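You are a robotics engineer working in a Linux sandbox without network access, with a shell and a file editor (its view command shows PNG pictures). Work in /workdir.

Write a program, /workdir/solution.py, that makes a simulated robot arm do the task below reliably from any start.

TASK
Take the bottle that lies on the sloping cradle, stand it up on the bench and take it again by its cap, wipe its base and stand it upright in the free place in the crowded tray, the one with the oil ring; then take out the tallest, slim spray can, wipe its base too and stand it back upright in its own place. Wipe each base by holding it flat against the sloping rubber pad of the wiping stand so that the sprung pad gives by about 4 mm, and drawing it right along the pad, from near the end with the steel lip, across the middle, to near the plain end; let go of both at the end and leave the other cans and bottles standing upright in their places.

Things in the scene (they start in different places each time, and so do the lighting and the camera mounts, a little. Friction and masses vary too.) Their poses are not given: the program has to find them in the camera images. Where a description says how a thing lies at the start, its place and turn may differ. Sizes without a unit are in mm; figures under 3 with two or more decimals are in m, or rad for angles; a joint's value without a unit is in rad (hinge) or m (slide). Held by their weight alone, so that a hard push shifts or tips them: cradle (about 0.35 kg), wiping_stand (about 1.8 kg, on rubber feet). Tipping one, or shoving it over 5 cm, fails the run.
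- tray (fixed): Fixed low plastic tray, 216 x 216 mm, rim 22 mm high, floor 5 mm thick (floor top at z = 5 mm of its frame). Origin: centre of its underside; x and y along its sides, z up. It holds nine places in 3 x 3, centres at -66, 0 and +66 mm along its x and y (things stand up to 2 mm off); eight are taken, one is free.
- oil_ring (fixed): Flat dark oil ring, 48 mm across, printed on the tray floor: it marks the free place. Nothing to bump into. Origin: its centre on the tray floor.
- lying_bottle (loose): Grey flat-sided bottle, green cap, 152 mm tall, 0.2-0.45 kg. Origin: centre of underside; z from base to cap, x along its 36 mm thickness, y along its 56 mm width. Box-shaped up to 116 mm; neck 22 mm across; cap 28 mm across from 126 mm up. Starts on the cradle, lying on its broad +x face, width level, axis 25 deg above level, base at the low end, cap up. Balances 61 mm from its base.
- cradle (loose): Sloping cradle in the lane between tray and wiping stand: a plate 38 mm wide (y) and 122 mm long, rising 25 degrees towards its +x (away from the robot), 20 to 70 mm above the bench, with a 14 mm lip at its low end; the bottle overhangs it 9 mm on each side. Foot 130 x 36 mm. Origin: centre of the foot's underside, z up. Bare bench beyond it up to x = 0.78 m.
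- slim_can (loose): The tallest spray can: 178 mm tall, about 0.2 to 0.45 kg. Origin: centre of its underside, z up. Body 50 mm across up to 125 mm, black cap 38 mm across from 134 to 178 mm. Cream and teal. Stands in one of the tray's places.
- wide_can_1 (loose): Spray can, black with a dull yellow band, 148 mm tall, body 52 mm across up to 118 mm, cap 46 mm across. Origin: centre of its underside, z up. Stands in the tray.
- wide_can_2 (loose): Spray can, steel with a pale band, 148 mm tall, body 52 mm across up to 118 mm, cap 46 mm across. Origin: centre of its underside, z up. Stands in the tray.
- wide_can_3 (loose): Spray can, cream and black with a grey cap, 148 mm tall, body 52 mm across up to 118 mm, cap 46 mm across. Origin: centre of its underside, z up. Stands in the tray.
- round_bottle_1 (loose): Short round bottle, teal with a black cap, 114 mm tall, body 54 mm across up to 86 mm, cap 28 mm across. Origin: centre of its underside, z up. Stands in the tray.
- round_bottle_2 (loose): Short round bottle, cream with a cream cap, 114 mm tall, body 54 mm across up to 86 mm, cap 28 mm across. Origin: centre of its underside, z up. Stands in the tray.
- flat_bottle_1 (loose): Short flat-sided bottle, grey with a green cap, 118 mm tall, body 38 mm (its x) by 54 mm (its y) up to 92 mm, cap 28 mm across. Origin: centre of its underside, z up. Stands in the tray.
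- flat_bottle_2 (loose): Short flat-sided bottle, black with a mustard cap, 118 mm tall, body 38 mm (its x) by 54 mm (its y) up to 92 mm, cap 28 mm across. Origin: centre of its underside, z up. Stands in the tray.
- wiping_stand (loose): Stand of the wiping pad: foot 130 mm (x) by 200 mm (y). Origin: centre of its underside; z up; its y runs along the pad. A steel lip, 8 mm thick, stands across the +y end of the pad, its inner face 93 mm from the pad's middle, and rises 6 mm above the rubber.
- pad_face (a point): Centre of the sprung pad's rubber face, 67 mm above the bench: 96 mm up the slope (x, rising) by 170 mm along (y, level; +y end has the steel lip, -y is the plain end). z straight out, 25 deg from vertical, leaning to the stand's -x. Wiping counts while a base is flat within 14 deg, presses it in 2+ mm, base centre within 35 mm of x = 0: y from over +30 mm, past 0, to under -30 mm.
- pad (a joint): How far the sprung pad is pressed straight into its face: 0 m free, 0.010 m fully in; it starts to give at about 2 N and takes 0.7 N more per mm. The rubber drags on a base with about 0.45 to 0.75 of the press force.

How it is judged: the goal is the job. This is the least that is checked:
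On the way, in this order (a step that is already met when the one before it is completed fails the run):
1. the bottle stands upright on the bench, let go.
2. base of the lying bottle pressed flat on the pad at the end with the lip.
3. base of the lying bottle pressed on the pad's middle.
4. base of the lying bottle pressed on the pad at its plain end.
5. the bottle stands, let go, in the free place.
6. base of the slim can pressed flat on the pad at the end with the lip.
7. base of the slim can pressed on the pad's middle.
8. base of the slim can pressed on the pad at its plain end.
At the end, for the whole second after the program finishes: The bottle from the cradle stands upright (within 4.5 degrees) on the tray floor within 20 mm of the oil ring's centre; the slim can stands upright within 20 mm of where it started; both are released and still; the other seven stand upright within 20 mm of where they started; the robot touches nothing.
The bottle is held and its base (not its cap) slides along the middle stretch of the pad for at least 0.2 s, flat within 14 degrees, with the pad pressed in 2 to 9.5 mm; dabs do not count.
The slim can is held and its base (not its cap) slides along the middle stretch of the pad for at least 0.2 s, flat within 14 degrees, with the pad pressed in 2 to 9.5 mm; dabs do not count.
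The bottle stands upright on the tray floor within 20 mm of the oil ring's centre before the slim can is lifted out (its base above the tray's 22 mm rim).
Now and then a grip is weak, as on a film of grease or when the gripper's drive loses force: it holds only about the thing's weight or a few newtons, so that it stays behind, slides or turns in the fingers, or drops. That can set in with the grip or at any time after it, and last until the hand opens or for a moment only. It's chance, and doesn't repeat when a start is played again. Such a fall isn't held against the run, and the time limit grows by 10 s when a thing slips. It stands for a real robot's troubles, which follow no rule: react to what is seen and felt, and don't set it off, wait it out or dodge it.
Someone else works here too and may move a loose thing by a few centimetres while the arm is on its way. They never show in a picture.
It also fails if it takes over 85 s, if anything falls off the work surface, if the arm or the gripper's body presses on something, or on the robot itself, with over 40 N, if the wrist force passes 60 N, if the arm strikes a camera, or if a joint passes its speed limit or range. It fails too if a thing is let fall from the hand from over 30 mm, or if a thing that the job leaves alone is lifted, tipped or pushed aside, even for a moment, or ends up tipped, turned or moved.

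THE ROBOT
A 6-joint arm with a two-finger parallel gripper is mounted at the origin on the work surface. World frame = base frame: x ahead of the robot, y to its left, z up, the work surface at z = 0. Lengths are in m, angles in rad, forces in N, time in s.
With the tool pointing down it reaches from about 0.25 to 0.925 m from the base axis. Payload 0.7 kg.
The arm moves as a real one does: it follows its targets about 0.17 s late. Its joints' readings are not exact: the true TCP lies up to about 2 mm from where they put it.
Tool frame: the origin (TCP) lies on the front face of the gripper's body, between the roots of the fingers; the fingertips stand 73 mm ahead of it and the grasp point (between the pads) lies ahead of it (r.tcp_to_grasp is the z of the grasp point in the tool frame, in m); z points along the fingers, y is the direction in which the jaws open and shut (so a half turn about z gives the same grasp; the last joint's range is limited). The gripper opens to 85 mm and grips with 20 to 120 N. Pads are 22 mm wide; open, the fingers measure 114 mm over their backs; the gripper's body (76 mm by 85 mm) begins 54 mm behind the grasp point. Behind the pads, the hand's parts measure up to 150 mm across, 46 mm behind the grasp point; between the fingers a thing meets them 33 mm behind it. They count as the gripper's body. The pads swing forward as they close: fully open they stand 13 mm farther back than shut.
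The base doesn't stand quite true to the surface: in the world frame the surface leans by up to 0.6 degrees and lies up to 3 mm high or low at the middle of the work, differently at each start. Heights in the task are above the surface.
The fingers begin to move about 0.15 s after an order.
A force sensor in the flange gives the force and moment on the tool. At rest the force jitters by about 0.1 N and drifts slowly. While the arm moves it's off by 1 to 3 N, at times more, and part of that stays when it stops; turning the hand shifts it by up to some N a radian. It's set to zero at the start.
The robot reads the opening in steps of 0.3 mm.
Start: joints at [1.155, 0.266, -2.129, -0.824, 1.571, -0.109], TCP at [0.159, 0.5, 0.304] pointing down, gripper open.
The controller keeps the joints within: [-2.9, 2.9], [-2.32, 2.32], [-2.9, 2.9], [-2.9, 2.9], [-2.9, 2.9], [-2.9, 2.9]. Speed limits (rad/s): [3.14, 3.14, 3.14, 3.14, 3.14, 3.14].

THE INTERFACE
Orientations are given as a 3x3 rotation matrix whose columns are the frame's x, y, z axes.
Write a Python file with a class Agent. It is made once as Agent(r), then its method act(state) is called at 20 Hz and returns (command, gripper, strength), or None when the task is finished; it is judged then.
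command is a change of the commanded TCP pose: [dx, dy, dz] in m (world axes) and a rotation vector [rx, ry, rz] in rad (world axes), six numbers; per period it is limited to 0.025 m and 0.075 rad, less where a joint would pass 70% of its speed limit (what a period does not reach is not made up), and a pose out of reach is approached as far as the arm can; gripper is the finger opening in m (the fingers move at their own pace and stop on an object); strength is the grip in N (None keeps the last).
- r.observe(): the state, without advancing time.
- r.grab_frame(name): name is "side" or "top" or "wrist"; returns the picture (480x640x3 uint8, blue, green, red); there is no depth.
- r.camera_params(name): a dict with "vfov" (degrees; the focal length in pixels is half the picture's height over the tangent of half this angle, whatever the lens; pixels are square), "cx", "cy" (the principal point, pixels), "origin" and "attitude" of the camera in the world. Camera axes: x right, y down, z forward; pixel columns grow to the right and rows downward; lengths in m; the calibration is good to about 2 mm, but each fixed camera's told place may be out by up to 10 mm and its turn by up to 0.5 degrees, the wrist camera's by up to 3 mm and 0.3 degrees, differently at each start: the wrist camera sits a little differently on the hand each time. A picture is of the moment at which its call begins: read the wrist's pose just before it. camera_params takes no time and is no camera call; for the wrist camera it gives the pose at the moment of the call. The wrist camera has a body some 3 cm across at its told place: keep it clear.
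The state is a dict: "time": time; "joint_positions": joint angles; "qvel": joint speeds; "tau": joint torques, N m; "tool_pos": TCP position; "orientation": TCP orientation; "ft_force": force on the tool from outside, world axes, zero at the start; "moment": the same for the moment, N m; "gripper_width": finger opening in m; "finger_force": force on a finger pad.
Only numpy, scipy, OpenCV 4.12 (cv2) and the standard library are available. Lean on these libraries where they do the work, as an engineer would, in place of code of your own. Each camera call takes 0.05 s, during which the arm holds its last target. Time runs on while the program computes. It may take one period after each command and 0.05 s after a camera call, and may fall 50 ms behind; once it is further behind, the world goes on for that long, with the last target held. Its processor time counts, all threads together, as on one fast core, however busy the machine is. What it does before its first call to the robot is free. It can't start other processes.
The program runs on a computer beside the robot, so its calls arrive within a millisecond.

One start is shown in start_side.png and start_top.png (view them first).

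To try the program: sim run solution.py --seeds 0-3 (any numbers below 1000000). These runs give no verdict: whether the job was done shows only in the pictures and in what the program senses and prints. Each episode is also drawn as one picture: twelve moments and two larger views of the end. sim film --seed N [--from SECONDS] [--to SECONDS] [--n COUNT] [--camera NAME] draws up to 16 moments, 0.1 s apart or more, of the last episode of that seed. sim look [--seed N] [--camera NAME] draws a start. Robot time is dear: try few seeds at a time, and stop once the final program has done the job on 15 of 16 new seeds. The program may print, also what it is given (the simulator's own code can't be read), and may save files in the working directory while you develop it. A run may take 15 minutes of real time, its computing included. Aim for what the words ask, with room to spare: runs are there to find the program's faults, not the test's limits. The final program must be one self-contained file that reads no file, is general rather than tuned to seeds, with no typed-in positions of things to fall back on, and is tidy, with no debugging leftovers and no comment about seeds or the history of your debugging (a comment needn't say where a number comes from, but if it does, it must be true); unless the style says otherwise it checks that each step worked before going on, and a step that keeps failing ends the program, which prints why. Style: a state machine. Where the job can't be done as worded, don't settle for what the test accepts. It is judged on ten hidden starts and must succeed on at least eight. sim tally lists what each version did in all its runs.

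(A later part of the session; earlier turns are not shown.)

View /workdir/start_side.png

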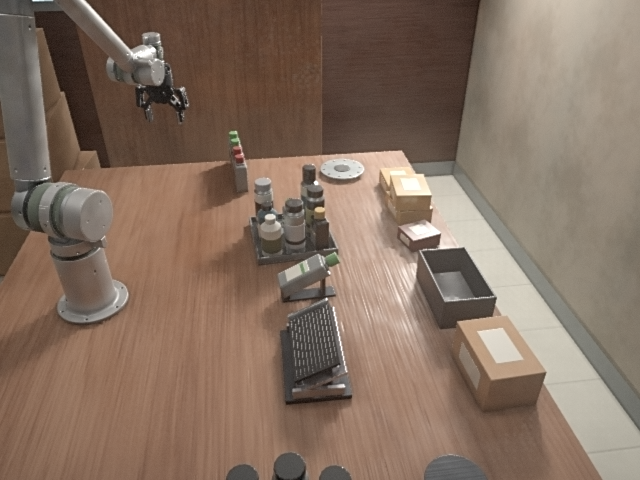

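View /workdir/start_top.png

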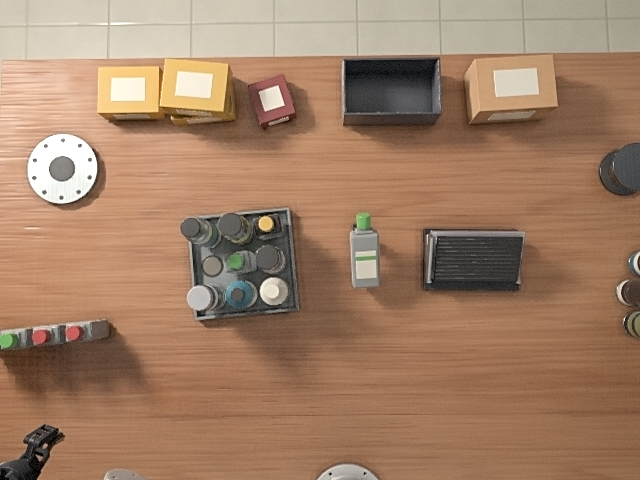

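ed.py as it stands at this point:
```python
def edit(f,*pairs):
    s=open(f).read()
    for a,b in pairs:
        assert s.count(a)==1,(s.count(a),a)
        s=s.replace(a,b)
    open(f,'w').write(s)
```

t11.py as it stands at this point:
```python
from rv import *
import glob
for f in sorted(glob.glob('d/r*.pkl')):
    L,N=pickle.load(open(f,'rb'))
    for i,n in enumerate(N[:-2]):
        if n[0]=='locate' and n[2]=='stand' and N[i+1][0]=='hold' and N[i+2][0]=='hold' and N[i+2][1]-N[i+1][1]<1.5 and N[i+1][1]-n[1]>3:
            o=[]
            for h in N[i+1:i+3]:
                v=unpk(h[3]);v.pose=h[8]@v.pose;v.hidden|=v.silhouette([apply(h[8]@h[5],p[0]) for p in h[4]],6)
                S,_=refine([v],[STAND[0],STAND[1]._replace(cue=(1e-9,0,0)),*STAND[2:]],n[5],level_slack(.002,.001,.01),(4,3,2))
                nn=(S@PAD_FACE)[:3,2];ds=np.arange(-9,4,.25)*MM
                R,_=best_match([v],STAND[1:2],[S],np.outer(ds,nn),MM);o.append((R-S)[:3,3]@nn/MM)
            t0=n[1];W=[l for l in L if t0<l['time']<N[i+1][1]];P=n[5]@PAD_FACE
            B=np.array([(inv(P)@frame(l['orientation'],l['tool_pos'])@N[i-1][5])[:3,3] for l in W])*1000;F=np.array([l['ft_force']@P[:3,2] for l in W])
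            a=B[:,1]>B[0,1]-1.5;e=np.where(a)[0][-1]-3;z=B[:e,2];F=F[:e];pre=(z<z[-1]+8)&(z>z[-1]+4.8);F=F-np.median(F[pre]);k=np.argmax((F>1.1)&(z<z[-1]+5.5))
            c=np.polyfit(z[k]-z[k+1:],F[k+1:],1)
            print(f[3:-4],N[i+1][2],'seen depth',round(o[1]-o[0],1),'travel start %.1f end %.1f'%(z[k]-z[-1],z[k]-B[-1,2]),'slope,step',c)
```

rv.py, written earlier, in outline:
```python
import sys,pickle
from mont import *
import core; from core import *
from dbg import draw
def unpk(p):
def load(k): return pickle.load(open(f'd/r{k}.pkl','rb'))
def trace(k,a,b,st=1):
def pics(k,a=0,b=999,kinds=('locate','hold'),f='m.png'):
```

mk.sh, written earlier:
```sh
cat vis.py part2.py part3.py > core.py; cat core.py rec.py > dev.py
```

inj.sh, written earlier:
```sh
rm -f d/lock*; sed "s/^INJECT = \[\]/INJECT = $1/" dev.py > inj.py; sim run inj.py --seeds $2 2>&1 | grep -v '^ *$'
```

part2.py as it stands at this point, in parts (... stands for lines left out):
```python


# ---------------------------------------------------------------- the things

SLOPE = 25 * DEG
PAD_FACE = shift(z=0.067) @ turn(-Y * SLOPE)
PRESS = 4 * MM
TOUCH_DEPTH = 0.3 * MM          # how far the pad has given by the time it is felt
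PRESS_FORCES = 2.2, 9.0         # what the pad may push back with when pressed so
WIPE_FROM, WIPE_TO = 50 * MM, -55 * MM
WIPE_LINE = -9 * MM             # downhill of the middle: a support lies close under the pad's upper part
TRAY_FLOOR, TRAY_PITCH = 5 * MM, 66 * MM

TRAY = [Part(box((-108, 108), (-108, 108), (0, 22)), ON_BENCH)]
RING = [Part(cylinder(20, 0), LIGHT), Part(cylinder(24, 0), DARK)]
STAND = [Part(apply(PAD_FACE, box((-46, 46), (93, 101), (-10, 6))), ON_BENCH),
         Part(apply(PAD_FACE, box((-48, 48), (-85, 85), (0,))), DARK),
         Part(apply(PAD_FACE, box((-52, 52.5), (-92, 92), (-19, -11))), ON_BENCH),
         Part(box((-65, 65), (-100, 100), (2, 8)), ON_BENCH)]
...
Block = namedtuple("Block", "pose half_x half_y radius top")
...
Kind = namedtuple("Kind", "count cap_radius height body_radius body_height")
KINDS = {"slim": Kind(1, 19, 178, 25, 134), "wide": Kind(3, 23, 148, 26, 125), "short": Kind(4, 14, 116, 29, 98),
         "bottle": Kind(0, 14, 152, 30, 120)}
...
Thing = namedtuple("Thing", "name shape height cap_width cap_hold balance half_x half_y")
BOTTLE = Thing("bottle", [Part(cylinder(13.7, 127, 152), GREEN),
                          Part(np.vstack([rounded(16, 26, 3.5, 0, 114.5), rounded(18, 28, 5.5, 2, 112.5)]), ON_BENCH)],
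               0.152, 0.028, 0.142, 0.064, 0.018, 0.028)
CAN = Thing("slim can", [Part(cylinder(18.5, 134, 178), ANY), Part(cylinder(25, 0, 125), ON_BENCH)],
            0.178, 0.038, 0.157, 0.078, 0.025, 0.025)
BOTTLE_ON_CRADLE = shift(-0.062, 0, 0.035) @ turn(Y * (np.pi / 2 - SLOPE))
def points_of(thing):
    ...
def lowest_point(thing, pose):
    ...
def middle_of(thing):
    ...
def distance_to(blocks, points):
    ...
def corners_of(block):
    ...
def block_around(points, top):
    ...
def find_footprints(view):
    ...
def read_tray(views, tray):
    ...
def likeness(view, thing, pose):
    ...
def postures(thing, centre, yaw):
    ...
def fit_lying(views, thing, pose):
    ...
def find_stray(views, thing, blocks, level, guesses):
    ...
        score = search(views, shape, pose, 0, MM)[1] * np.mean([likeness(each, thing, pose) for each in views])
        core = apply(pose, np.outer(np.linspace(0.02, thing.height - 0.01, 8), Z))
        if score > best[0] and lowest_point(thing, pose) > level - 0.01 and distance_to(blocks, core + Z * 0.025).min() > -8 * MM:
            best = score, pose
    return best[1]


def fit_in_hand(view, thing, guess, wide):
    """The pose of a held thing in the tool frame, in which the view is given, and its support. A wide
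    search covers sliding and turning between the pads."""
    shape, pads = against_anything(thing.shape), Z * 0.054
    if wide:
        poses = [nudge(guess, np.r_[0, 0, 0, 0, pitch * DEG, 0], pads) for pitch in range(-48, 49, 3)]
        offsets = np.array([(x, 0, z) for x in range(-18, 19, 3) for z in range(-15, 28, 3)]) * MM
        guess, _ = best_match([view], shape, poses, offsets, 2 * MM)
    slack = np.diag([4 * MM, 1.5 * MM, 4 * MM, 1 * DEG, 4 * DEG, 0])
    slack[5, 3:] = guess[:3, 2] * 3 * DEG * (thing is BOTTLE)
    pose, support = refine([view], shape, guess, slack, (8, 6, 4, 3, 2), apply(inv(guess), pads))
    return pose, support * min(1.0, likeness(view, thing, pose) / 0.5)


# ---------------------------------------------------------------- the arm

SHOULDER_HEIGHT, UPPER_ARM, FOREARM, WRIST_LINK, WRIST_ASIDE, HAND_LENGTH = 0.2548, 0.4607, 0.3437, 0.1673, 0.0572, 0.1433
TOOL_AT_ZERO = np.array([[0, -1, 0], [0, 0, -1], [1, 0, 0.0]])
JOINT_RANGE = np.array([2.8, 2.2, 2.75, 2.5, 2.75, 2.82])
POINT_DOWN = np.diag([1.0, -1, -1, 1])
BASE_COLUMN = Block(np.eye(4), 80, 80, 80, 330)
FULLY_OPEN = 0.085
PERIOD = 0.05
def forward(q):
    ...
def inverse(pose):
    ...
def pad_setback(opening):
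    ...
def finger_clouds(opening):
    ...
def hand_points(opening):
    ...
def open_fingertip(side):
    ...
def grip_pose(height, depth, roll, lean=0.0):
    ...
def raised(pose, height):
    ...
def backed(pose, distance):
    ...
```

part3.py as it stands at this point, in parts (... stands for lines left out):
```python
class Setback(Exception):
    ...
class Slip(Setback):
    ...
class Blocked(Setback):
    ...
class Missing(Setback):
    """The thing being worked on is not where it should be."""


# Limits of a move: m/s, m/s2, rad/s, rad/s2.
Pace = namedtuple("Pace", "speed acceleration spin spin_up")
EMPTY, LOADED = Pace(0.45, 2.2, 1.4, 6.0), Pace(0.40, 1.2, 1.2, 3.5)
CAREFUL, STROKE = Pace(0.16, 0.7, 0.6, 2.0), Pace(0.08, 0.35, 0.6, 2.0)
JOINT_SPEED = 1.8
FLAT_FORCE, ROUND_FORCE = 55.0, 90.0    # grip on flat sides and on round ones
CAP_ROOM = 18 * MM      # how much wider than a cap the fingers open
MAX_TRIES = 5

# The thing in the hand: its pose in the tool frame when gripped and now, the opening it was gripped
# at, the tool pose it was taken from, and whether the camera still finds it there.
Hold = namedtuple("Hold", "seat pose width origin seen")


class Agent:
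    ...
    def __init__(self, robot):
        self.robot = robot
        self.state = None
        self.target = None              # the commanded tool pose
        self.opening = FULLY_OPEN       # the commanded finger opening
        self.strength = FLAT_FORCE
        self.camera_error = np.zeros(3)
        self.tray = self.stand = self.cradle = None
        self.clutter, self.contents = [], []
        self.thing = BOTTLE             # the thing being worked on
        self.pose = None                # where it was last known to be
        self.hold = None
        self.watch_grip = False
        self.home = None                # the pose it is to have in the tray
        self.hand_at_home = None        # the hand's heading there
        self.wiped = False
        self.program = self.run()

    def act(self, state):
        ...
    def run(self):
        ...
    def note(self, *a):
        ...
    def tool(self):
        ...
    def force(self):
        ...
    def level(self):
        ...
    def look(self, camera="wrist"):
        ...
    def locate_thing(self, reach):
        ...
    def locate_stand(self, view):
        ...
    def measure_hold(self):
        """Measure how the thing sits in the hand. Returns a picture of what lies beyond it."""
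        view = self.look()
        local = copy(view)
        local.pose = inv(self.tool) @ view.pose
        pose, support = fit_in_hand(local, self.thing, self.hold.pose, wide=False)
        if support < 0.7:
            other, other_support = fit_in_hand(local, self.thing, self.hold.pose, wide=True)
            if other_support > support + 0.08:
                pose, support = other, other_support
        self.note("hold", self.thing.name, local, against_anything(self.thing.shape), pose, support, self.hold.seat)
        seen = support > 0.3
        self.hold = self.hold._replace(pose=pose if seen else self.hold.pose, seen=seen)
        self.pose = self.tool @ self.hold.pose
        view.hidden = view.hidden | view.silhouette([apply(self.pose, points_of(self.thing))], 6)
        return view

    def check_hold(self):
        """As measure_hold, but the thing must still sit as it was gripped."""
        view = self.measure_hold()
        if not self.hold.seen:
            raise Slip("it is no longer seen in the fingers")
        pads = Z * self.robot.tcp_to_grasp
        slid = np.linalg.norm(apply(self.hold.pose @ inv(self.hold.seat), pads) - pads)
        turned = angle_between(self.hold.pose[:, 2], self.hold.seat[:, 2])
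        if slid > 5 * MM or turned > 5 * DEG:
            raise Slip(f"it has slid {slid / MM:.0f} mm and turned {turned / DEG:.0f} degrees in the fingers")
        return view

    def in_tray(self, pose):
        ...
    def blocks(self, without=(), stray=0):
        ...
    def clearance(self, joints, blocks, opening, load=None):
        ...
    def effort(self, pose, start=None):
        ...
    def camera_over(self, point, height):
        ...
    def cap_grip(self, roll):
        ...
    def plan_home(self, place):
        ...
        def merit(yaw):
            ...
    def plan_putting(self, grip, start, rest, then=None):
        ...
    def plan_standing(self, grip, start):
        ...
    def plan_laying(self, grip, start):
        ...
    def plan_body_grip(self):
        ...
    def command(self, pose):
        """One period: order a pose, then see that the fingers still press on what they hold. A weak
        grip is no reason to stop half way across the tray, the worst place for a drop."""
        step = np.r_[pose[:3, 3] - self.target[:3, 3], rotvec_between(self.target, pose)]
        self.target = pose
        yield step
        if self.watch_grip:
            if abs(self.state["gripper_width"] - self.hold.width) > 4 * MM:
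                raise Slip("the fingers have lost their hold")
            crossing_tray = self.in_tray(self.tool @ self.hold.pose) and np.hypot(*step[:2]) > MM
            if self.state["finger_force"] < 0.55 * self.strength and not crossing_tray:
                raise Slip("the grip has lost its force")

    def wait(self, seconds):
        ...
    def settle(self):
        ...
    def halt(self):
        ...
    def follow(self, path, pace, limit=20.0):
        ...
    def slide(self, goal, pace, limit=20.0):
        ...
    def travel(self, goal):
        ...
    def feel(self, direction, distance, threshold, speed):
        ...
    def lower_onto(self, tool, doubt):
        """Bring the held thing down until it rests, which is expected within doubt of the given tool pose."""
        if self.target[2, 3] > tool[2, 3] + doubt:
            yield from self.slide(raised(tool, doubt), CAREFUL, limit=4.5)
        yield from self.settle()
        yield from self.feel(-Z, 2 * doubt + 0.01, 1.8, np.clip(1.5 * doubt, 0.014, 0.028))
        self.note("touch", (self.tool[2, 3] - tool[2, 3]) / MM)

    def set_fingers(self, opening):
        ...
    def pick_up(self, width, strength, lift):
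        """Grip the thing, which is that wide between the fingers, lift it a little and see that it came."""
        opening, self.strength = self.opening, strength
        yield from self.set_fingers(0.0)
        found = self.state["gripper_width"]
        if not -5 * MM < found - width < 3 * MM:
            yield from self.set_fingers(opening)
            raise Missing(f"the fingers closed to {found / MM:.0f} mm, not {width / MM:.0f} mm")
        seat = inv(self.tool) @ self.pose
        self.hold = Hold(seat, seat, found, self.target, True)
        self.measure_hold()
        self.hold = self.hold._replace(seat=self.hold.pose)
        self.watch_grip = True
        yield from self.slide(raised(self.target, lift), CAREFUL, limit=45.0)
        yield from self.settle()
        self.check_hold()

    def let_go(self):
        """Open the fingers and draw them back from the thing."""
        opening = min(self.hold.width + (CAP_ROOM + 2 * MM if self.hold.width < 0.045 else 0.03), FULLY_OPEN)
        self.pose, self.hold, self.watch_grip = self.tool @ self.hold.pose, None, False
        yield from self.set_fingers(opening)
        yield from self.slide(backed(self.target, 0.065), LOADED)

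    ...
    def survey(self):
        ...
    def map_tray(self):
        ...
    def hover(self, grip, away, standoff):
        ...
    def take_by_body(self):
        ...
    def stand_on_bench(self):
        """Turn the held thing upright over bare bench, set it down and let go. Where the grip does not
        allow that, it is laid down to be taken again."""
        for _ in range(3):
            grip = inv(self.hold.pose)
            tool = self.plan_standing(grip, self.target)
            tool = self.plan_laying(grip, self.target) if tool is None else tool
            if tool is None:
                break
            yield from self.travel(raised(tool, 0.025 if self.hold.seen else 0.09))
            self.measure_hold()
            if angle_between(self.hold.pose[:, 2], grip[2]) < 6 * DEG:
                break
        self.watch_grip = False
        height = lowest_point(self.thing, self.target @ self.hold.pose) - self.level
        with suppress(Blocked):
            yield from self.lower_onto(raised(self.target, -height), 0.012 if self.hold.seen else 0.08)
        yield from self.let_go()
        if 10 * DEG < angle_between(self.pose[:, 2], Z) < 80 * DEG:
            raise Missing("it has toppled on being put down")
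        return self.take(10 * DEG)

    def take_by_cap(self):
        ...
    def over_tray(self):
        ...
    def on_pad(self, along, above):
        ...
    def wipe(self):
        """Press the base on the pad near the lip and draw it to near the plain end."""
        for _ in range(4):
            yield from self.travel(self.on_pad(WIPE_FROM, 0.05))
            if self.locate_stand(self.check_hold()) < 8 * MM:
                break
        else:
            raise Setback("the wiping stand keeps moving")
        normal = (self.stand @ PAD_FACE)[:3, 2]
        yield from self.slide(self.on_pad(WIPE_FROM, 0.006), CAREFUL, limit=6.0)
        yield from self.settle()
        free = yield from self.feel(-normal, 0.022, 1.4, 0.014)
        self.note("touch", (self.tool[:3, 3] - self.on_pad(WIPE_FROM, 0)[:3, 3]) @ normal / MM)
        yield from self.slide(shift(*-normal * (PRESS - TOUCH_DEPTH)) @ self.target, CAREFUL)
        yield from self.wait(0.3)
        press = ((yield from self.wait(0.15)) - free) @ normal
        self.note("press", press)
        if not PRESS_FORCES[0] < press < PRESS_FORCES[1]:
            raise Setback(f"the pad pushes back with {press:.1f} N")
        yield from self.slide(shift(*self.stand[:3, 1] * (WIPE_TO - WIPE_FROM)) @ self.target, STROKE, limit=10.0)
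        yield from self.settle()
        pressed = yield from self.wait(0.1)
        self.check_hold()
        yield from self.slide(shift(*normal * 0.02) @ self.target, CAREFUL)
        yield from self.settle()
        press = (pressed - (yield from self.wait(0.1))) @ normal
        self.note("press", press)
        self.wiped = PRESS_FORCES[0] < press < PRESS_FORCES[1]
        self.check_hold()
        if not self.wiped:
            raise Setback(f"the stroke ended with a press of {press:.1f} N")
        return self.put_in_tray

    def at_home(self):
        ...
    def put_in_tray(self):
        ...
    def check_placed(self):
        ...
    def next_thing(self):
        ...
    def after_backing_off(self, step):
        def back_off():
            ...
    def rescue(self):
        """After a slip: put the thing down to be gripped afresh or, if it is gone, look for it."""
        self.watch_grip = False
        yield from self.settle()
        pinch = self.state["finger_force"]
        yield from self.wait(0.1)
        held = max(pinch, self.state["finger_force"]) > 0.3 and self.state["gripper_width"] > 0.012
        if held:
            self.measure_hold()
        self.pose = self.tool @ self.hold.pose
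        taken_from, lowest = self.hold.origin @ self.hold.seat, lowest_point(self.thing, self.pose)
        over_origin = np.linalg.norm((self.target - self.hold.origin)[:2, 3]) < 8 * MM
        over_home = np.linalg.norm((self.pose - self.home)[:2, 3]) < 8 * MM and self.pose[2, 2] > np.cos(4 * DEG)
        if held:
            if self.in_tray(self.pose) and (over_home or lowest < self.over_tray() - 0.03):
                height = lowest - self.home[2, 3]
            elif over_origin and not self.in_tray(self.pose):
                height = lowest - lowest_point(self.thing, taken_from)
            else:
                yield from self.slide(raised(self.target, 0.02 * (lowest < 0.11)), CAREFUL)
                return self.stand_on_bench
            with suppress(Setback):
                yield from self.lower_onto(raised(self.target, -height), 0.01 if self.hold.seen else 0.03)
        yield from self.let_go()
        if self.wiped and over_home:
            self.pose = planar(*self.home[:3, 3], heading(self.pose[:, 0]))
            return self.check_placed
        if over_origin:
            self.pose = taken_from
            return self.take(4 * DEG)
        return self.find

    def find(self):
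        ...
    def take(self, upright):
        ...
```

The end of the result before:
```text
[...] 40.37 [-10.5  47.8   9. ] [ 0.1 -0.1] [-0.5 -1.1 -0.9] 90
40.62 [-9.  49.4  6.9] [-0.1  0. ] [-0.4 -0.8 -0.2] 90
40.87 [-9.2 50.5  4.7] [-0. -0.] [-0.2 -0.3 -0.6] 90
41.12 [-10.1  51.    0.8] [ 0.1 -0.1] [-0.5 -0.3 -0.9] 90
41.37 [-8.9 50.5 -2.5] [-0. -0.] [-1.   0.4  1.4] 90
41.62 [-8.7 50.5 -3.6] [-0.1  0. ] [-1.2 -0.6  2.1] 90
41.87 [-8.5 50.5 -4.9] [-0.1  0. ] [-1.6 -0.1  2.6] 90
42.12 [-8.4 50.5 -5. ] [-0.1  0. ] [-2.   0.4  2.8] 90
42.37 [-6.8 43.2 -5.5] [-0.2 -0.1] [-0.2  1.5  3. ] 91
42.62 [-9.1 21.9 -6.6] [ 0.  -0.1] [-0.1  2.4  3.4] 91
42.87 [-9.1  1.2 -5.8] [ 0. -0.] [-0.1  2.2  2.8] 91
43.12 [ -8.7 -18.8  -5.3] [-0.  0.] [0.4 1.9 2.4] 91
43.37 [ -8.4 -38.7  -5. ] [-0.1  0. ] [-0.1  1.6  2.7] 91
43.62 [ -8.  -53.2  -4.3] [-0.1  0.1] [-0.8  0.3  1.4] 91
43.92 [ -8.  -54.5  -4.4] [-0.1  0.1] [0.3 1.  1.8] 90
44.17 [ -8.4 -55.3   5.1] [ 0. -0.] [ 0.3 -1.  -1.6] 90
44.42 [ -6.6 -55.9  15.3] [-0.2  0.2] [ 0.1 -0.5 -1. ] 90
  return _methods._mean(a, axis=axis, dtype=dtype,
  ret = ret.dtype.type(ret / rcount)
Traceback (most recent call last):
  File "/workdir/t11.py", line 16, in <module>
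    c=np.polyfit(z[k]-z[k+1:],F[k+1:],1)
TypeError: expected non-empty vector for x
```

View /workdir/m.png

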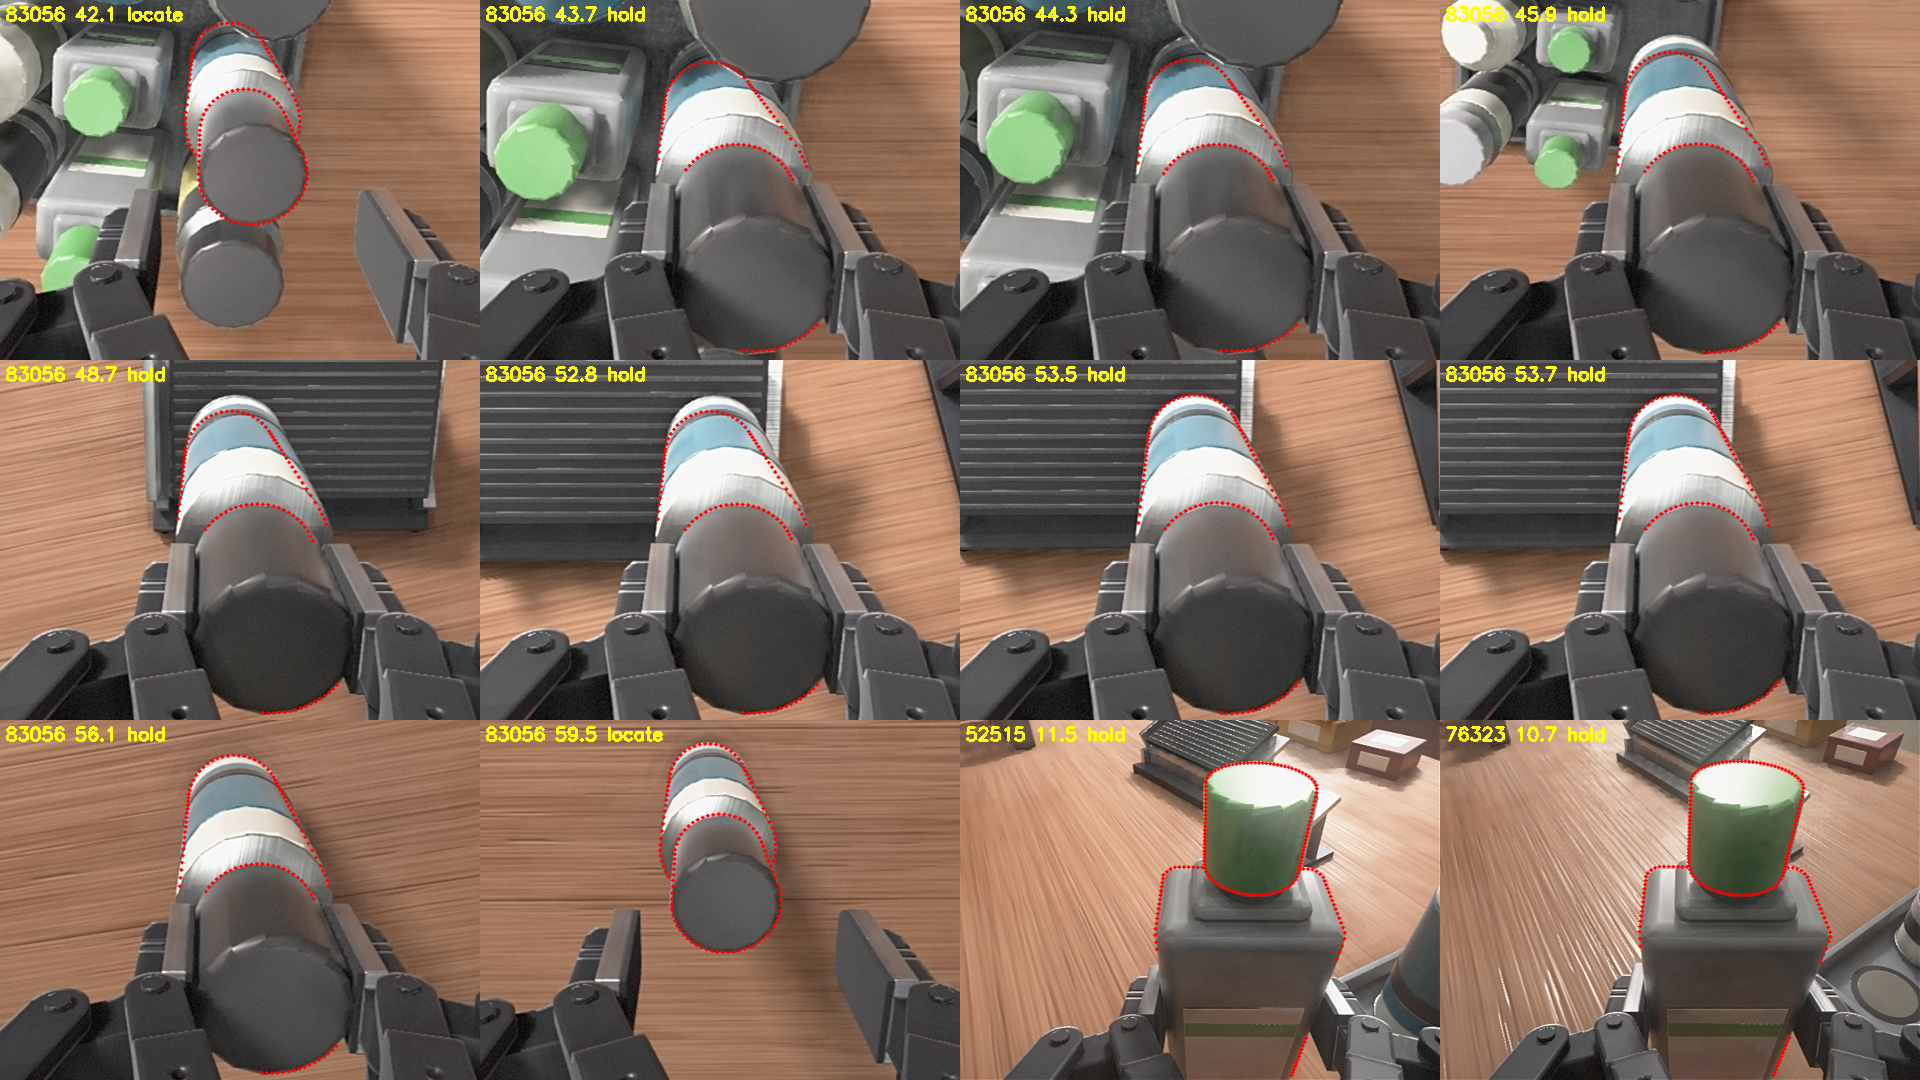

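```bash
cd /workdir; python3 - <<'E'
from ed import edit
def between(f,a,b,new):
    s=open(f).read();i=s.index(a);j=s.index(b,i);open(f,'w').write(s[:i]+new+s[j:])
between('part2.py','def fit_in_hand','# ---------------------------------------------------------------- the arm','''def fit_in_hand(view, thing, seat, can_swing):
    """The pose of a held thing in the tool frame, in which the view is given, and how well it fits.
    It is taken to sit as it was gripped unless sliding or turning between the pads fits clearly better."""
    shape, pads = against_anything(thing.shape), Z * 0.054
    pitches = range(-48, 49, 3) if can_swing else (0,)
    offsets = np.array([(x, 0, z) for x in range(-16, 17, 2) for z in range(-15, 28, 3)]) * MM
    moved, _ = best_match([view], shape, [nudge(seat, np.r_[0, 0, 0, 0, pitch * DEG, 0], pads) for pitch in pitches],
                          offsets, 1.5 * MM)
    fits = []
    for guess, give, bonus in ((seat, 1.0, 0.06), (moved, 2.0, 0.0)):
        slack = np.diag([1.5 * MM * give, 0.5 * MM, 1.5 * MM * give, 0.2 * DEG, DEG * give * can_swing, 0])
        slack[5, 3:] = guess[:3, 2] * 2 * DEG * (thing is BOTTLE)
        pose, _ = refine([view], shape, guess, slack, (6, 4, 3, 2), apply(inv(guess), pads))
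        score = search([view], shape, pose, 0, MM)[1] * min(1.0, likeness(view, thing, pose) / 0.4)
        fits.append((score + bonus, pose, score))
    return max(fits, key=lambda fit: fit[0])[1:]


''')
between('part3.py','        pose, support = fit_in_hand(local','        self.note("hold"','''        expected = self.tool @ self.hold.pose
        among_others = self.in_tray(expected) and expected[2, 3] < self.level + 0.05
        pose, support = fit_in_hand(local, self.thing, self.hold.seat, not among_others)
''')
edit('part3.py',
("""        seat = inv(self.tool) @ self.pose
""","""        seat = inv(self.target) @ self.pose
"""),
("""        self.measure_hold()
        self.hold = self.hold._replace(seat=self.hold.pose)
""",""),
("np.clip(1.5 * doubt, 0.014, 0.028)","0.013 if doubt < 0.02 else 0.018"),
("0.012 if self.hold.seen else 0.08","0.01 if self.hold.seen else 0.07"),
)
E
sh mk.sh; sed -i 's/^            c=np.polyfit.*/            c=0/' t11.py; python3 t11.py 2>/dev/null| grep -E '^(12944|6771|46516|83056|17798|21993|76323|52515)' | cut -d' ' -f1-6; cat > t13.py <<'E'
from rv import *
import time,glob
rng=np.random.default_rng(0);pads=Z*.054
def diff(p,s): return np.linalg.norm(apply(p@inv(s),pads)-pads)/MM,angle_between(p[:,2],s[:,2])/DEG,np.linalg.norm((p-s)[:2,3])/MM
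A={};B={};T=[];I=[]
for k in (6771,46516,83056,21993,76323,17798,52515,12944,27239,24707,26782,50864,5831,7483):
    L,N=load(k);last=None
    for n in N:
        if n[0]=='locate' and n[2] in('bottle','slim can'): last='new'
        if n[0]!='hold': continue
        th=BOTTLE if n[2]=='bottle' else CAN
        if last=='new':
            g=inv(n[7]);body=abs(g[2,2])<.8
            seat=inv(grip_pose(th.balance,.061,heading(g[:,2]),65*DEG) if body else grip_pose(th.cap_hold,.0539,heading(g[:,0])));last=None
        st=[l['step'] for l in L if l['time']>=n[1]-.06][0]
        if st=='rescue' or n[6]<.2: continue
        W=n[8]@seat;tr=[m for m in N if m[0]=='tray'][0][5];among=abs(apply(inv(tr),W[:3,3])[:2]).max()<.108 and W[2,3]<.05
        v=unpk(n[3]);t=time.time();p,s=fit_in_hand(v,th,seat,not among);T.append(time.time()-t)
        key=(th.name,'body' if body else 'cap',bool(among));d=diff(p,seat);A.setdefault(key,[]).append((s,*d))
        if d[0]>4 or d[1]>3.5 or (d[2]>5 and not body): print('odd',k,round(n[1],1),key,np.array(d),s);I.append(draw(v,[(th.shape,p)],c=(320,240),w=640,out=(480,360)))
        pit=0 if among else rng.uniform(-8,8);dz=rng.uniform(0,10)
        fake=inv(nudge(np.eye(4),np.r_[0,0,dz*MM,0,pit*DEG,0],pads))@p
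        p2,s2=fit_in_hand(v,th,fake,not among);B.setdefault(key,[]).append(diff(p2,p))
for k in A: a=np.array(A[k]);b=np.array(B[k]);print(k,len(a),'score min %.2f'%a[:,0].min(),'mean',a.mean(0),'max',a.max(0),'| slip err med',np.median(b,0),'90%',np.percentile(b,90,0),'max',b.max(0))
print(np.mean(T))
if I: mont(I[:12],'m.png',4)
E
python3 t13.py
```

```text
12944 bottle seen depth 4.8 travel
12944 slim can seen depth 3.7
17798 bottle seen depth 0.0 travel
17798 slim can seen depth 0.2
21993 bottle seen depth 0.0 travel
21993 slim can seen depth -0.0
46516 bottle seen depth 2.3 travel
46516 slim can seen depth 1.7
52515 bottle seen depth 0.0 travel
52515 slim can seen depth 0.5
6771 bottle seen depth 4.0 travel
6771 slim can seen depth 3.2
76323 bottle seen depth -0.0 travel
76323 slim can seen depth 0.0
83056 bottle seen depth -0.0 travel
83056 slim can seen depth 0.0
odd 76323 44.8 ('slim can', 'cap', False) [4.33 1.2  0.71] 0.727524825504848
('bottle', 'body', False) 45 score min 0.40 mean [0.53 0.87 0.58 0.65] max [0.61 2.   1.45 1.45] | slip err med [0.15 0.25 0.19] 90% [1.7  1.28 1.12] max [6.11 4.22 4.26]
('bottle', 'cap', False) 93 score min 0.43 mean [0.64 0.57 0.44 0.97] max [0.7  1.14 1.08 3.  ] | slip err med [1.32 0.31 0.16] 90% [3.38 1.1  0.75] max [ 9.68 16.93 35.37]
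('slim can', 'cap', True) 26 score min 0.61 mean [0.69 0.96 0.04 0.58] max [0.74 1.86 0.14 1.13] | slip err med [1.09 0.02 0.38] 90% [6.99 0.05 1.73] max [8.97 0.08 2.21]
('slim can', 'cap', False) 72 score min 0.67 mean [0.73 1.06 0.29 0.76] max [0.79 4.33 1.2  2.48] | slip err med [1.98 0.3  0.29] 90% [6.01 0.89 1.6 ] max [8.69 4.09 9.54]
0.07379968085531462
```

```bash
cd /workdir; cat > t14.py <<'E'
from rv import *
I=[]
for k in sys.argv[1:]:
    L,N=load(k)
    for i,n in enumerate(N[:-2]):
        if n[0]=='locate' and n[2]=='stand' and N[i+1][0]=='hold' and N[i+2][0]=='hold' and N[i+2][1]-N[i+1][1]<1.5 and N[i+1][1]-n[1]>3:
            o=[]
            for h in N[i+1:i+3]:
                v=unpk(h[3]);v.pose=h[8]@v.pose;P=n[5]@PAD_FACE
                # rectify on the free pad plane; ribs shift as the pad goes in
                g=np.stack(np.meshgrid(np.arange(60,-62,-.25),np.arange(110,-110,-.25),[0],indexing='ij'),-1)[:,:,0]*MM
                im=v.sample(v.image,v.project(apply(P,g)));o.append((im,apply(inv(P),v.pose[:3,3])))
            if len(I)<8: I+=[x[0] for x in o]
            def sh(a,b):
                d=np.arange(-20,21);c=[np.corrcoef(a[20:-20],np.roll(b,-s)[20:-20])[0,1] for s in d];return d[np.argmax(c)]*.25
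            g=[cv2.cvtColor(x[0],6).astype(float) for x in o]
            rib=sh(*[x[90:380,150:450].mean(1) for x in g]);foot=sh(*[np.gradient(x[:,20:110].mean(1)) for x in g])
            cam=o[0][1]; print(k,N[i+1][2],'rib shift',rib,'frame shift',foot,'depth ~ %.1f'%(abs(rib-foot)*cam[2]/(cam[0]-.0)))
mont([cv2.resize(i,(660,366)) for i in I],'m.png',2)
E
python3 t14.py 17798 21993 12944 6771 46516 52515 76323
```

View /workdir/m.png

```text
17798 bottle rib shift 1.0 frame shift 0.0 depth ~ 4.0
17798 slim can rib shift 1.0 frame shift 0.25 depth ~ 2.9
21993 bottle rib shift 1.0 frame shift 0.25 depth ~ 2.9
21993 slim can rib shift 1.0 frame shift 0.25 depth ~ 2.9
12944 bottle rib shift 1.0 frame shift 0.25 depth ~ 3.0
12944 slim can rib shift 0.5 frame shift 0.25 depth ~ 1.0
6771 bottle rib shift 1.0 frame shift 0.25 depth ~ 2.8
6771 slim can rib shift 0.75 frame shift 0.25 depth ~ 1.9
46516 bottle rib shift 0.75 frame shift 0.25 depth ~ 1.9
46516 slim can rib shift 1.25 frame shift 0.25 depth ~ 3.6
52515 bottle rib shift 1.25 frame shift 0.0 depth ~ 4.7
52515 slim can rib shift 1.25 frame shift 0.0 depth ~ 4.6
76323 bottle rib shift 1.25 frame shift 0.5 depth ~ 2.8
76323 slim can rib shift 1.25 frame shift 0.25 depth ~ 3.6
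```

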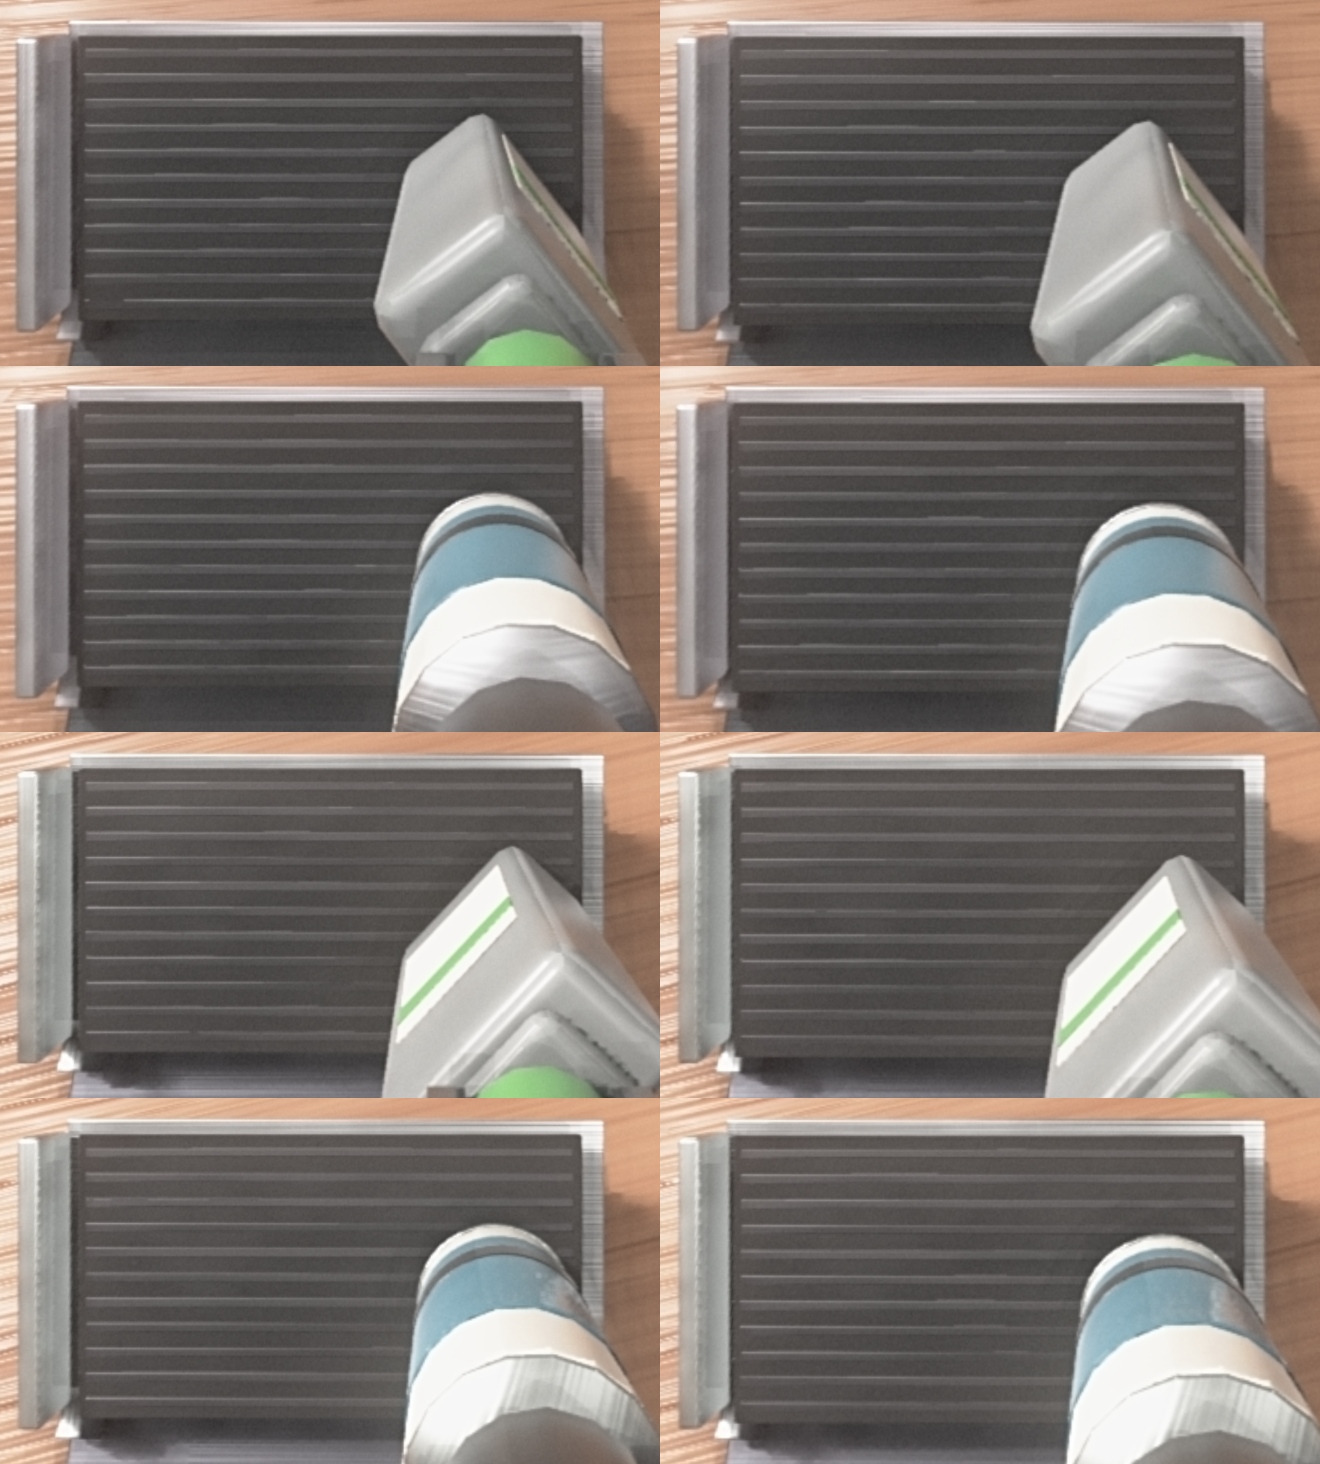

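```bash
cd /workdir; python3 - <<'E'
from ed import edit
edit('part2.py',
("""PRESS = 4 * MM
TOUCH_DEPTH = 0.3 * MM          # how far the pad has given by the time it is felt
PRESS_FORCES = 2.2, 9.0  ""","""PRESS = 4.2 * MM                # how far the base goes on after the pad is felt
PRESS_FORCES = 2.6, 9.0  """))
edit('part3.py',
("(PRESS - TOUCH_DEPTH)","PRESS"),
("Pace(0.08, 0.35, 0.6, 2.0)","Pace(0.07, 0.2, 0.6, 2.0)"),
("slid > 5 * MM or turned > 5 * DEG","slid > 7 * MM or turned > 4.5 * DEG"),
("        self.watch_grip = False\n        self.home","        self.least_width = 0.0          # less finger opening or force than this means a slip\n        self.least_force = 0.0\n        self.home"),
("""        if self.watch_grip:
            if abs(self.state["gripper_width"] - self.hold.width) > 4 * MM:
                raise Slip("the fingers have lost their hold")
            crossing_tray = self.in_tray(self.tool @ self.hold.pose) and np.hypot(*step[:2]) > MM
            if self.state["finger_force"] < 0.55 * self.strength and not crossing_tray:
""","""        if self.hold is not None:
            if self.state["gripper_width"] < self.least_width:
                raise Slip("the fingers have lost their hold")
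            crossing_tray = self.in_tray(self.tool @ self.hold.pose) and np.hypot(*step[:2]) > MM
            if self.state["finger_force"] < self.least_force and not crossing_tray:
"""),
("        self.watch_grip = True\n","        self.least_width, self.least_force = found - 4 * MM, 0.55 * strength\n"),
("self.pose, self.hold, self.watch_grip = self.tool @ self.hold.pose, None, False","self.pose, self.hold = self.tool @ self.hold.pose, None"),
("        self.watch_grip = False\n        height","        self.least_force = 0.0\n        height"),
("        self.watch_grip = False\n        yield from self.settle()","        self.least_width = self.least_force = -1.0\n        yield from self.settle()"),
("""self.state["gripper_width"] > 0.012
        if held:
""","""self.state["gripper_width"] > EMPTY_WIDTH
        if held:
            self.least_width = EMPTY_WIDTH
"""),
("MAX_TRIES = 5","EMPTY_WIDTH = 12 * MM   # fingers closer than this hold nothing\nMAX_TRIES = 5"),
("self.least_width = self.least_force = -1.0","self.least_width = self.least_force = -np.inf"),
("        self.least_force = 0.0\n        height","        self.least_force = -np.inf\n        height"),
)
E
sh mk.sh; cat > f.sh <<'E'
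grep -v '^ *$' | grep -v -e next_thing -e drawn -e survey -e printed -e map_tray | sed 's/(forces smoothed.*limit)//' | cut -c1-190
E
sh inj.sh "[('wipe','bottle',5.0,.4,.012),('wipe','slim can',5.0,.4,.012),('wipe','bottle',1.5,3,-.02),('put_in_tray','slim can',1.2,3,-.02),('put_in_tray','bottle',3.7,.4,.012),('wipe','slim can',1.6,.15,.003)]" 20-25 | sh f.sh
```

```text
seed 20: ran (56.37 s, 1.12 s of it while the program computed)
  peaks : {'wrist_N': 8.03, 'joint_speed': 0.46}; upsets: ['wiping_stand was moved 26 mm at 5.7 s']
    INJECT ('wipe', 'bottle', 1.5, 3, -0.02)
    3.8 take_by_body | l:bot 0.73 4mm 2d | h:bot 0.53 1mm 1d
    7.8 stand_on_bench | h:bot 0.50 0mm 2d | touch [1.5]
    13.6 take_by_cap | l:bot 0.40 8mm 2d | l:bot 0.48 1mm 1d | h:bot 0.45 3mm 2d
    18.5 wipe | h:bot 0.62 4mm 2d | l:sta 0.76 24mm 2d | h:bot 0.59 4mm 2d | l:sta 0.78 0mm 0d | touch [-0.2] | press [3.9] | h:bot 0.58 5mm 2d | press [5.3] | h:bot 0.58 4mm 2d
    28.7 put_in_tray | h:bot 0.59 4mm 2d | touch [4.5]
    34.7 check_placed | l:bot 0.66 4mm 1d
    35.1 take_by_cap | l:sli 0.89 3mm 0d | h:sli 0.71 1mm 0d | h:sli 0.70 2mm 0d
    40.6 wipe | h:sli 0.73 1mm 0d | l:sta 0.77 0mm 0d | touch [-2.4] | press [3.2] | h:sli 0.73 1mm 0d | press [4.6] | h:sli 0.74 2mm 0d
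    48.8 put_in_tray | h:sli 0.74 2mm 0d | touch [0.6]
    54.7 check_placed | l:sli 0.86 0mm 0d
    55.1 s: both are wiped and stand in their places.
    key 24941
seed 21: ran (52.91 s, 0.96 s of it while the program computed)
  peaks : {'wrist_N': 7.34, 'joint_speed': 0.49}
    INJECT ('put_in_tray', 'slim can', 1.2, 3, -0.02)
    2.8 take_by_body | l:bot 0.73 4mm 5d | l:bot 0.73 0mm 0d | h:bot 0.54 1mm 1d
    7.1 stand_on_bench | h:bot 0.54 1mm 1d | touch [2.7]
    12.5 take_by_cap | l:bot 0.75 3mm 1d | h:bot 0.65 1mm 0d
    17.0 wipe | h:bot 0.66 1mm 1d | l:sta 0.77 5mm 1d | touch [-3.7] | press [2.9] | h:bot 0.63 1mm 1d | press [4.8] | h:bot 0.62 1mm 0d
    25.4 put_in_tray | h:bot 0.62 1mm 0d | touch [-1.1]
    31.4 check_placed | l:bot 0.70 2mm 1d
    31.9 take_by_cap | l:sli 0.71 2mm 0d | h:sli 0.63 1mm 0d | h:sli 0.67 1mm 0d
    37.2 wipe | h:sli 0.71 1mm 0d | l:sta 0.79 0mm 0d | touch [-4.4] | press [4.8] | h:sli 0.74 1mm 0d | press [5.5] | h:sli 0.71 1mm 0d
    45.1 put_in_tray | h:sli 0.68 1mm 0d | touch [0.2]
    51.2 check_placed | l:sli 0.76 2mm 0d
    51.6 s: both are wiped and stand in their places.
    key 55618
seed 22: ran (56.11 s, 1.46 s of it while the program computed)
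  peaks : {'wrist_N': 20.58, 'joint_speed': 0.55}
    INJECT ('wipe', 'bottle', 5.0, 0.4, 0.012)
    3.7 take_by_body | l:bot 0.72 8mm 3d | l:bot 0.73 1mm 0d | h:bot 0.53 1mm 1d
    8.2 stand_on_bench | h:bot 0.52 1mm 1d | touch [-0.5]
    14.7 take_by_cap | l:bot 0.57 6mm 2d | h:bot 0.44 1mm 0d
    24.8 s, wipe (bottle): the grip has lost its force
    19.6 wipe | h:bot 0.65 1mm 1d | l:sta 0.72 1mm 2d
    24.8 rescue
      28.1 find (array([400.3, 154.7,  10.6]), [-1.0, 0.0, 0.02])
    25.9 find
    32.3 s, take_by_body (bottle): it is no longer seen in the fingers
    28.1 take_by_body | l:bot 0.46 4mm 1d | h:bot 0.00 2mm 0d
    32.3 rescue | h:bot 0.00 2mm 0d | touch [1.7]
    37.8 s, take_by_body (bottle): it is no longer seen in the fingers
    34.7 take_by_body | l:bot 0.50 5mm 0d | h:bot 0.00 2mm 1d
    37.8 rescue | h:bot 0.00 2mm 1d | touch [1.6]
    43.4 s, take_by_body (bottle): it is no longer seen in the fingers
    40.2 take_by_body | l:bot 0.50 1mm 0d | h:bot 0.00 1mm 1d
    43.4 rescue | h:bot 0.00 1mm 1d | touch [1.6]
    49.0 s, take_by_body (bottle): it is no longer seen in the fingers
    45.8 take_by_body | l:bot 0.50 1mm 0d | h:bot 0.00 1mm 1d
    49.0 rescue | h:bot 0.00 1mm 1d | touch [1.6]
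    54.7 s, take_by_body (bottle): it is no longer seen in the fingers
    Giving up: take_by_body (bottle) keeps failing: it is no longer seen in the fingers.
    51.5 take_by_body | l:bot 0.49 1mm 0d | h:bot 0.00 1mm 1d
    key 70155
seed 23: ran (77.83 s, 3.67 s of it while the program computed)
  peaks : {'wrist_N': 16.27, 'joint_speed': 0.53}; upsets: ['wiping_stand was moved 27 mm at 3.9 s']
    INJECT ('wipe', 'slim can', 5.0, 0.4, 0.012)
    2.6 take_by_body | l:bot 0.77 6mm 1d | h:bot 0.53 2mm 0d
    6.4 stand_on_bench | h:bot 0.55 2mm 1d | touch [-1.7]
    12.6 take_by_cap | l:bot 0.66 2mm 1d | h:bot 0.64 1mm 0d
    17.3 wipe | h:bot 0.68 1mm 0d | l:sta 0.74 30mm 0d | h:bot 0.67 1mm 1d | l:sta 0.78 1mm 0d | touch [-4.4] | press [3.9] | h:bot 0.65 1mm 0d | press [5.7] | h:bot 0.65 1mm 0d
    27.4 put_in_tray | h:bot 0.58 1mm 0d | touch [1.1]
    33.7 check_placed | l:bot 0.48 1mm 0d
    34.1 take_by_cap | l:sli 0.71 1mm 0d | h:sli 0.60 1mm 0d | h:sli 0.66 1mm 0d
    44.4 s, wipe (slim can): the grip has lost its force
    39.2 wipe | h:sli 0.73 1mm 0d | l:sta 0.78 0mm 0d | touch [-2.4] | press [3.7]
    44.4 rescue
      47.3 find (array([484.3, -81.7,  25. ]), [-0.97, 0.21, 0.12])
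    45.3 find
    52.5 s, take_by_body (slim can): it has slid 1 mm and turned 7 degrees in the fingers
    47.3 take_by_body | l:sli 0.47 7mm 1d | l:sli 0.47 5mm 0d | h:sli 0.32 12mm 7d
    52.5 rescue | h:sli 0.30 12mm 7d | touch [11.4]
    58.5 s, take_by_body (slim can): it is no longer seen in the fingers
    55.0 take_by_body | l:sli 0.49 1mm 0d | h:sli 0.14 11mm 6d
    58.5 rescue | h:sli 0.17 11mm 6d | touch [1.6]
    64.3 s, take_by_body (slim can): it is no longer seen in the fingers
    60.9 take_by_body | l:sli 0.48 1mm 0d | h:sli 0.18 11mm 6d
    64.3 rescue | h:sli 0.14 11mm 6d | touch [1.7]
    70.5 s, take_by_body (slim can): it is no longer seen in the fingers
    66.8 take_by_body | l:sli 0.50 0mm 0d | h:sli 0.11 11mm 6d
    70.5 rescue | h:sli 0.16 11mm 6d | touch [1.7]
    76.4 s, take_by_body (slim can): it is no longer seen in the fingers
    Giving up: take_by_body (slim can) keeps failing: it is no longer seen in the fingers.
    73.0 take_by_body | l:sli 0.51 1mm 0d | h:sli 0.30 11mm 6d
    key 80613
seed 24: ran (59.98 s, 1.18 s of it while the program computed)
  peaks : {'wrist_N': 9.45, 'joint_speed': 0.47}; upsets: ['wiping_stand was moved 35 mm at 4.6 s']
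    INJECT ('put_in_tray', 'bottle', 3.7, 0.4, 0.012)
    6.8 s, take_by_body (bottle): the grip has lost its force
    3.3 take_by_body | l:bot 0.69 4mm 2d
    6.8 rescue | h:bot 0.52 4mm 0d | touch [2.2]
    8.8 take_by_body | l:bot 0.72 1mm 0d | h:bot 0.52 1mm 1d
    11.7 stand_on_bench | h:bot 0.61 1mm 1d | touch [-0.7]
    17.8 take_by_cap | l:bot 0.66 1mm 1d | h:bot 0.63 2mm 0d
    22.9 wipe | h:bot 0.64 2mm 1d | l:sta 0.89 33mm 0d | h:bot 0.64 2mm 1d | l:sta 0.77 1mm 0d | touch [0.5] | press [4.1] | h:bot 0.62 2mm 1d | press [4.] | h:bot 0.62 2mm 1d
    36.5 s, put_in_tray (bottle): the grip has lost its force
    32.6 put_in_tray | h:bot 0.62 1mm 1d
    36.5 rescue
    38.2 s, check_placed (bottle): the bottle is not where it was expected
    37.9 check_placed | l:bot 0.44 5mm 15d
      40.0 find (array([ 612.2, -208.9,    2.1]), [-0.0, 0.0, 1.0])
    38.2 find
    40.1 take_by_cap | l:sli 0.80 2mm 1d | h:sli 0.71 1mm 0d | h:sli 0.69 1mm 0d
    44.9 wipe | h:sli 0.70 0mm 0d | l:sta 0.78 0mm 0d | touch [-0.4] | press [4.1] | h:sli 0.70 0mm 0d | press [3.9] | h:sli 0.71 0mm 0d
    52.5 put_in_tray | h:sli 0.69 1mm 0d | touch [-0.1]
    58.3 check_placed | l:sli 0.82 1mm 0d
    58.7 s: both are wiped and stand in their places.
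    key 19601
seed 25: ran (74.22 s, 1.87 s of it while the program computed)
  peaks : {'wrist_N': 11.65, 'joint_speed': 0.47}
    INJECT ('wipe', 'slim can', 1.6, 0.15, 0.003)
    2.7 take_by_body | l:bot 0.74 6mm 0d | h:bot 0.60 2mm 1d
    7.8 s, stand_on_bench (bottle): the grip has lost its force
    6.6 stand_on_bench
    7.8 rescue | h:bot 0.61 5mm 1d
    8.2 stand_on_bench | h:bot 0.55 5mm 1d | touch [2.2]
    13.5 take_by_cap | l:bot 0.62 3mm 1d | h:bot 0.59 1mm 1d
    18.3 wipe | h:bot 0.71 1mm 1d | l:sta 0.72 7mm 1d | touch [-1.8] | press [3.4] | h:bot 0.68 1mm 1d | press [4.8] | h:bot 0.69 1mm 1d
    26.2 put_in_tray | h:bot 0.64 0mm 1d | touch [-0.2]
    32.8 check_placed | l:bot 0.71 0mm 1d
    33.2 take_by_cap | l:sli 0.73 1mm 0d | h:sli 0.70 1mm 0d | h:sli 0.72 1mm 0d
    40.2 s, wipe (slim can): the grip has lost its force
    38.4 wipe
    40.2 rescue
      43.3 find (array([ 366.1, -293.6,   17.2]), [-0.95, -0.23, 0.23])
    41.6 find
    48.8 s, take_by_body (slim can): it has slid 23 mm and turned 1 degrees in the fingers
    43.3 take_by_body | l:sli 0.47 5mm 3d | h:sli 0.43 22mm 1d
    48.8 rescue | h:sli 0.59 6mm 6d | touch [-4.3]
    54.7 s, take_by_body (slim can): it has slid 11 mm and turned 5 degrees in the fingers
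    51.5 take_by_body | l:sli 0.47 2mm 0d | h:sli 0.58 4mm 5d
    54.7 rescue | h:sli 0.58 4mm 5d | touch [-2.5]
    60.8 s, take_by_body (slim can): it has slid 14 mm and turned 5 degrees in the fingers
    57.6 take_by_body | l:sli 0.45 1mm 0d | h:sli 0.59 7mm 5d
    60.8 rescue | h:sli 0.49 13mm 5d | touch [-6.]
    66.8 s, take_by_body (slim can): it has slid 13 mm and turned 5 degrees in the fingers
    63.6 take_by_body | l:sli 0.47 2mm 0d | h:sli 0.57 6mm 5d
    66.8 rescue | h:sli 0.57 6mm 5d | touch [-4.3]
    72.8 s, take_by_body (slim can): it is no longer seen in the fingers
    Giving up: take_by_body (slim can) keeps failing: it is no longer seen in the fingers.
    69.7 take_by_body | l:sli 0.48 3mm 0d | h:sli 0.22 2mm 1d
    key 83392
6 run
```

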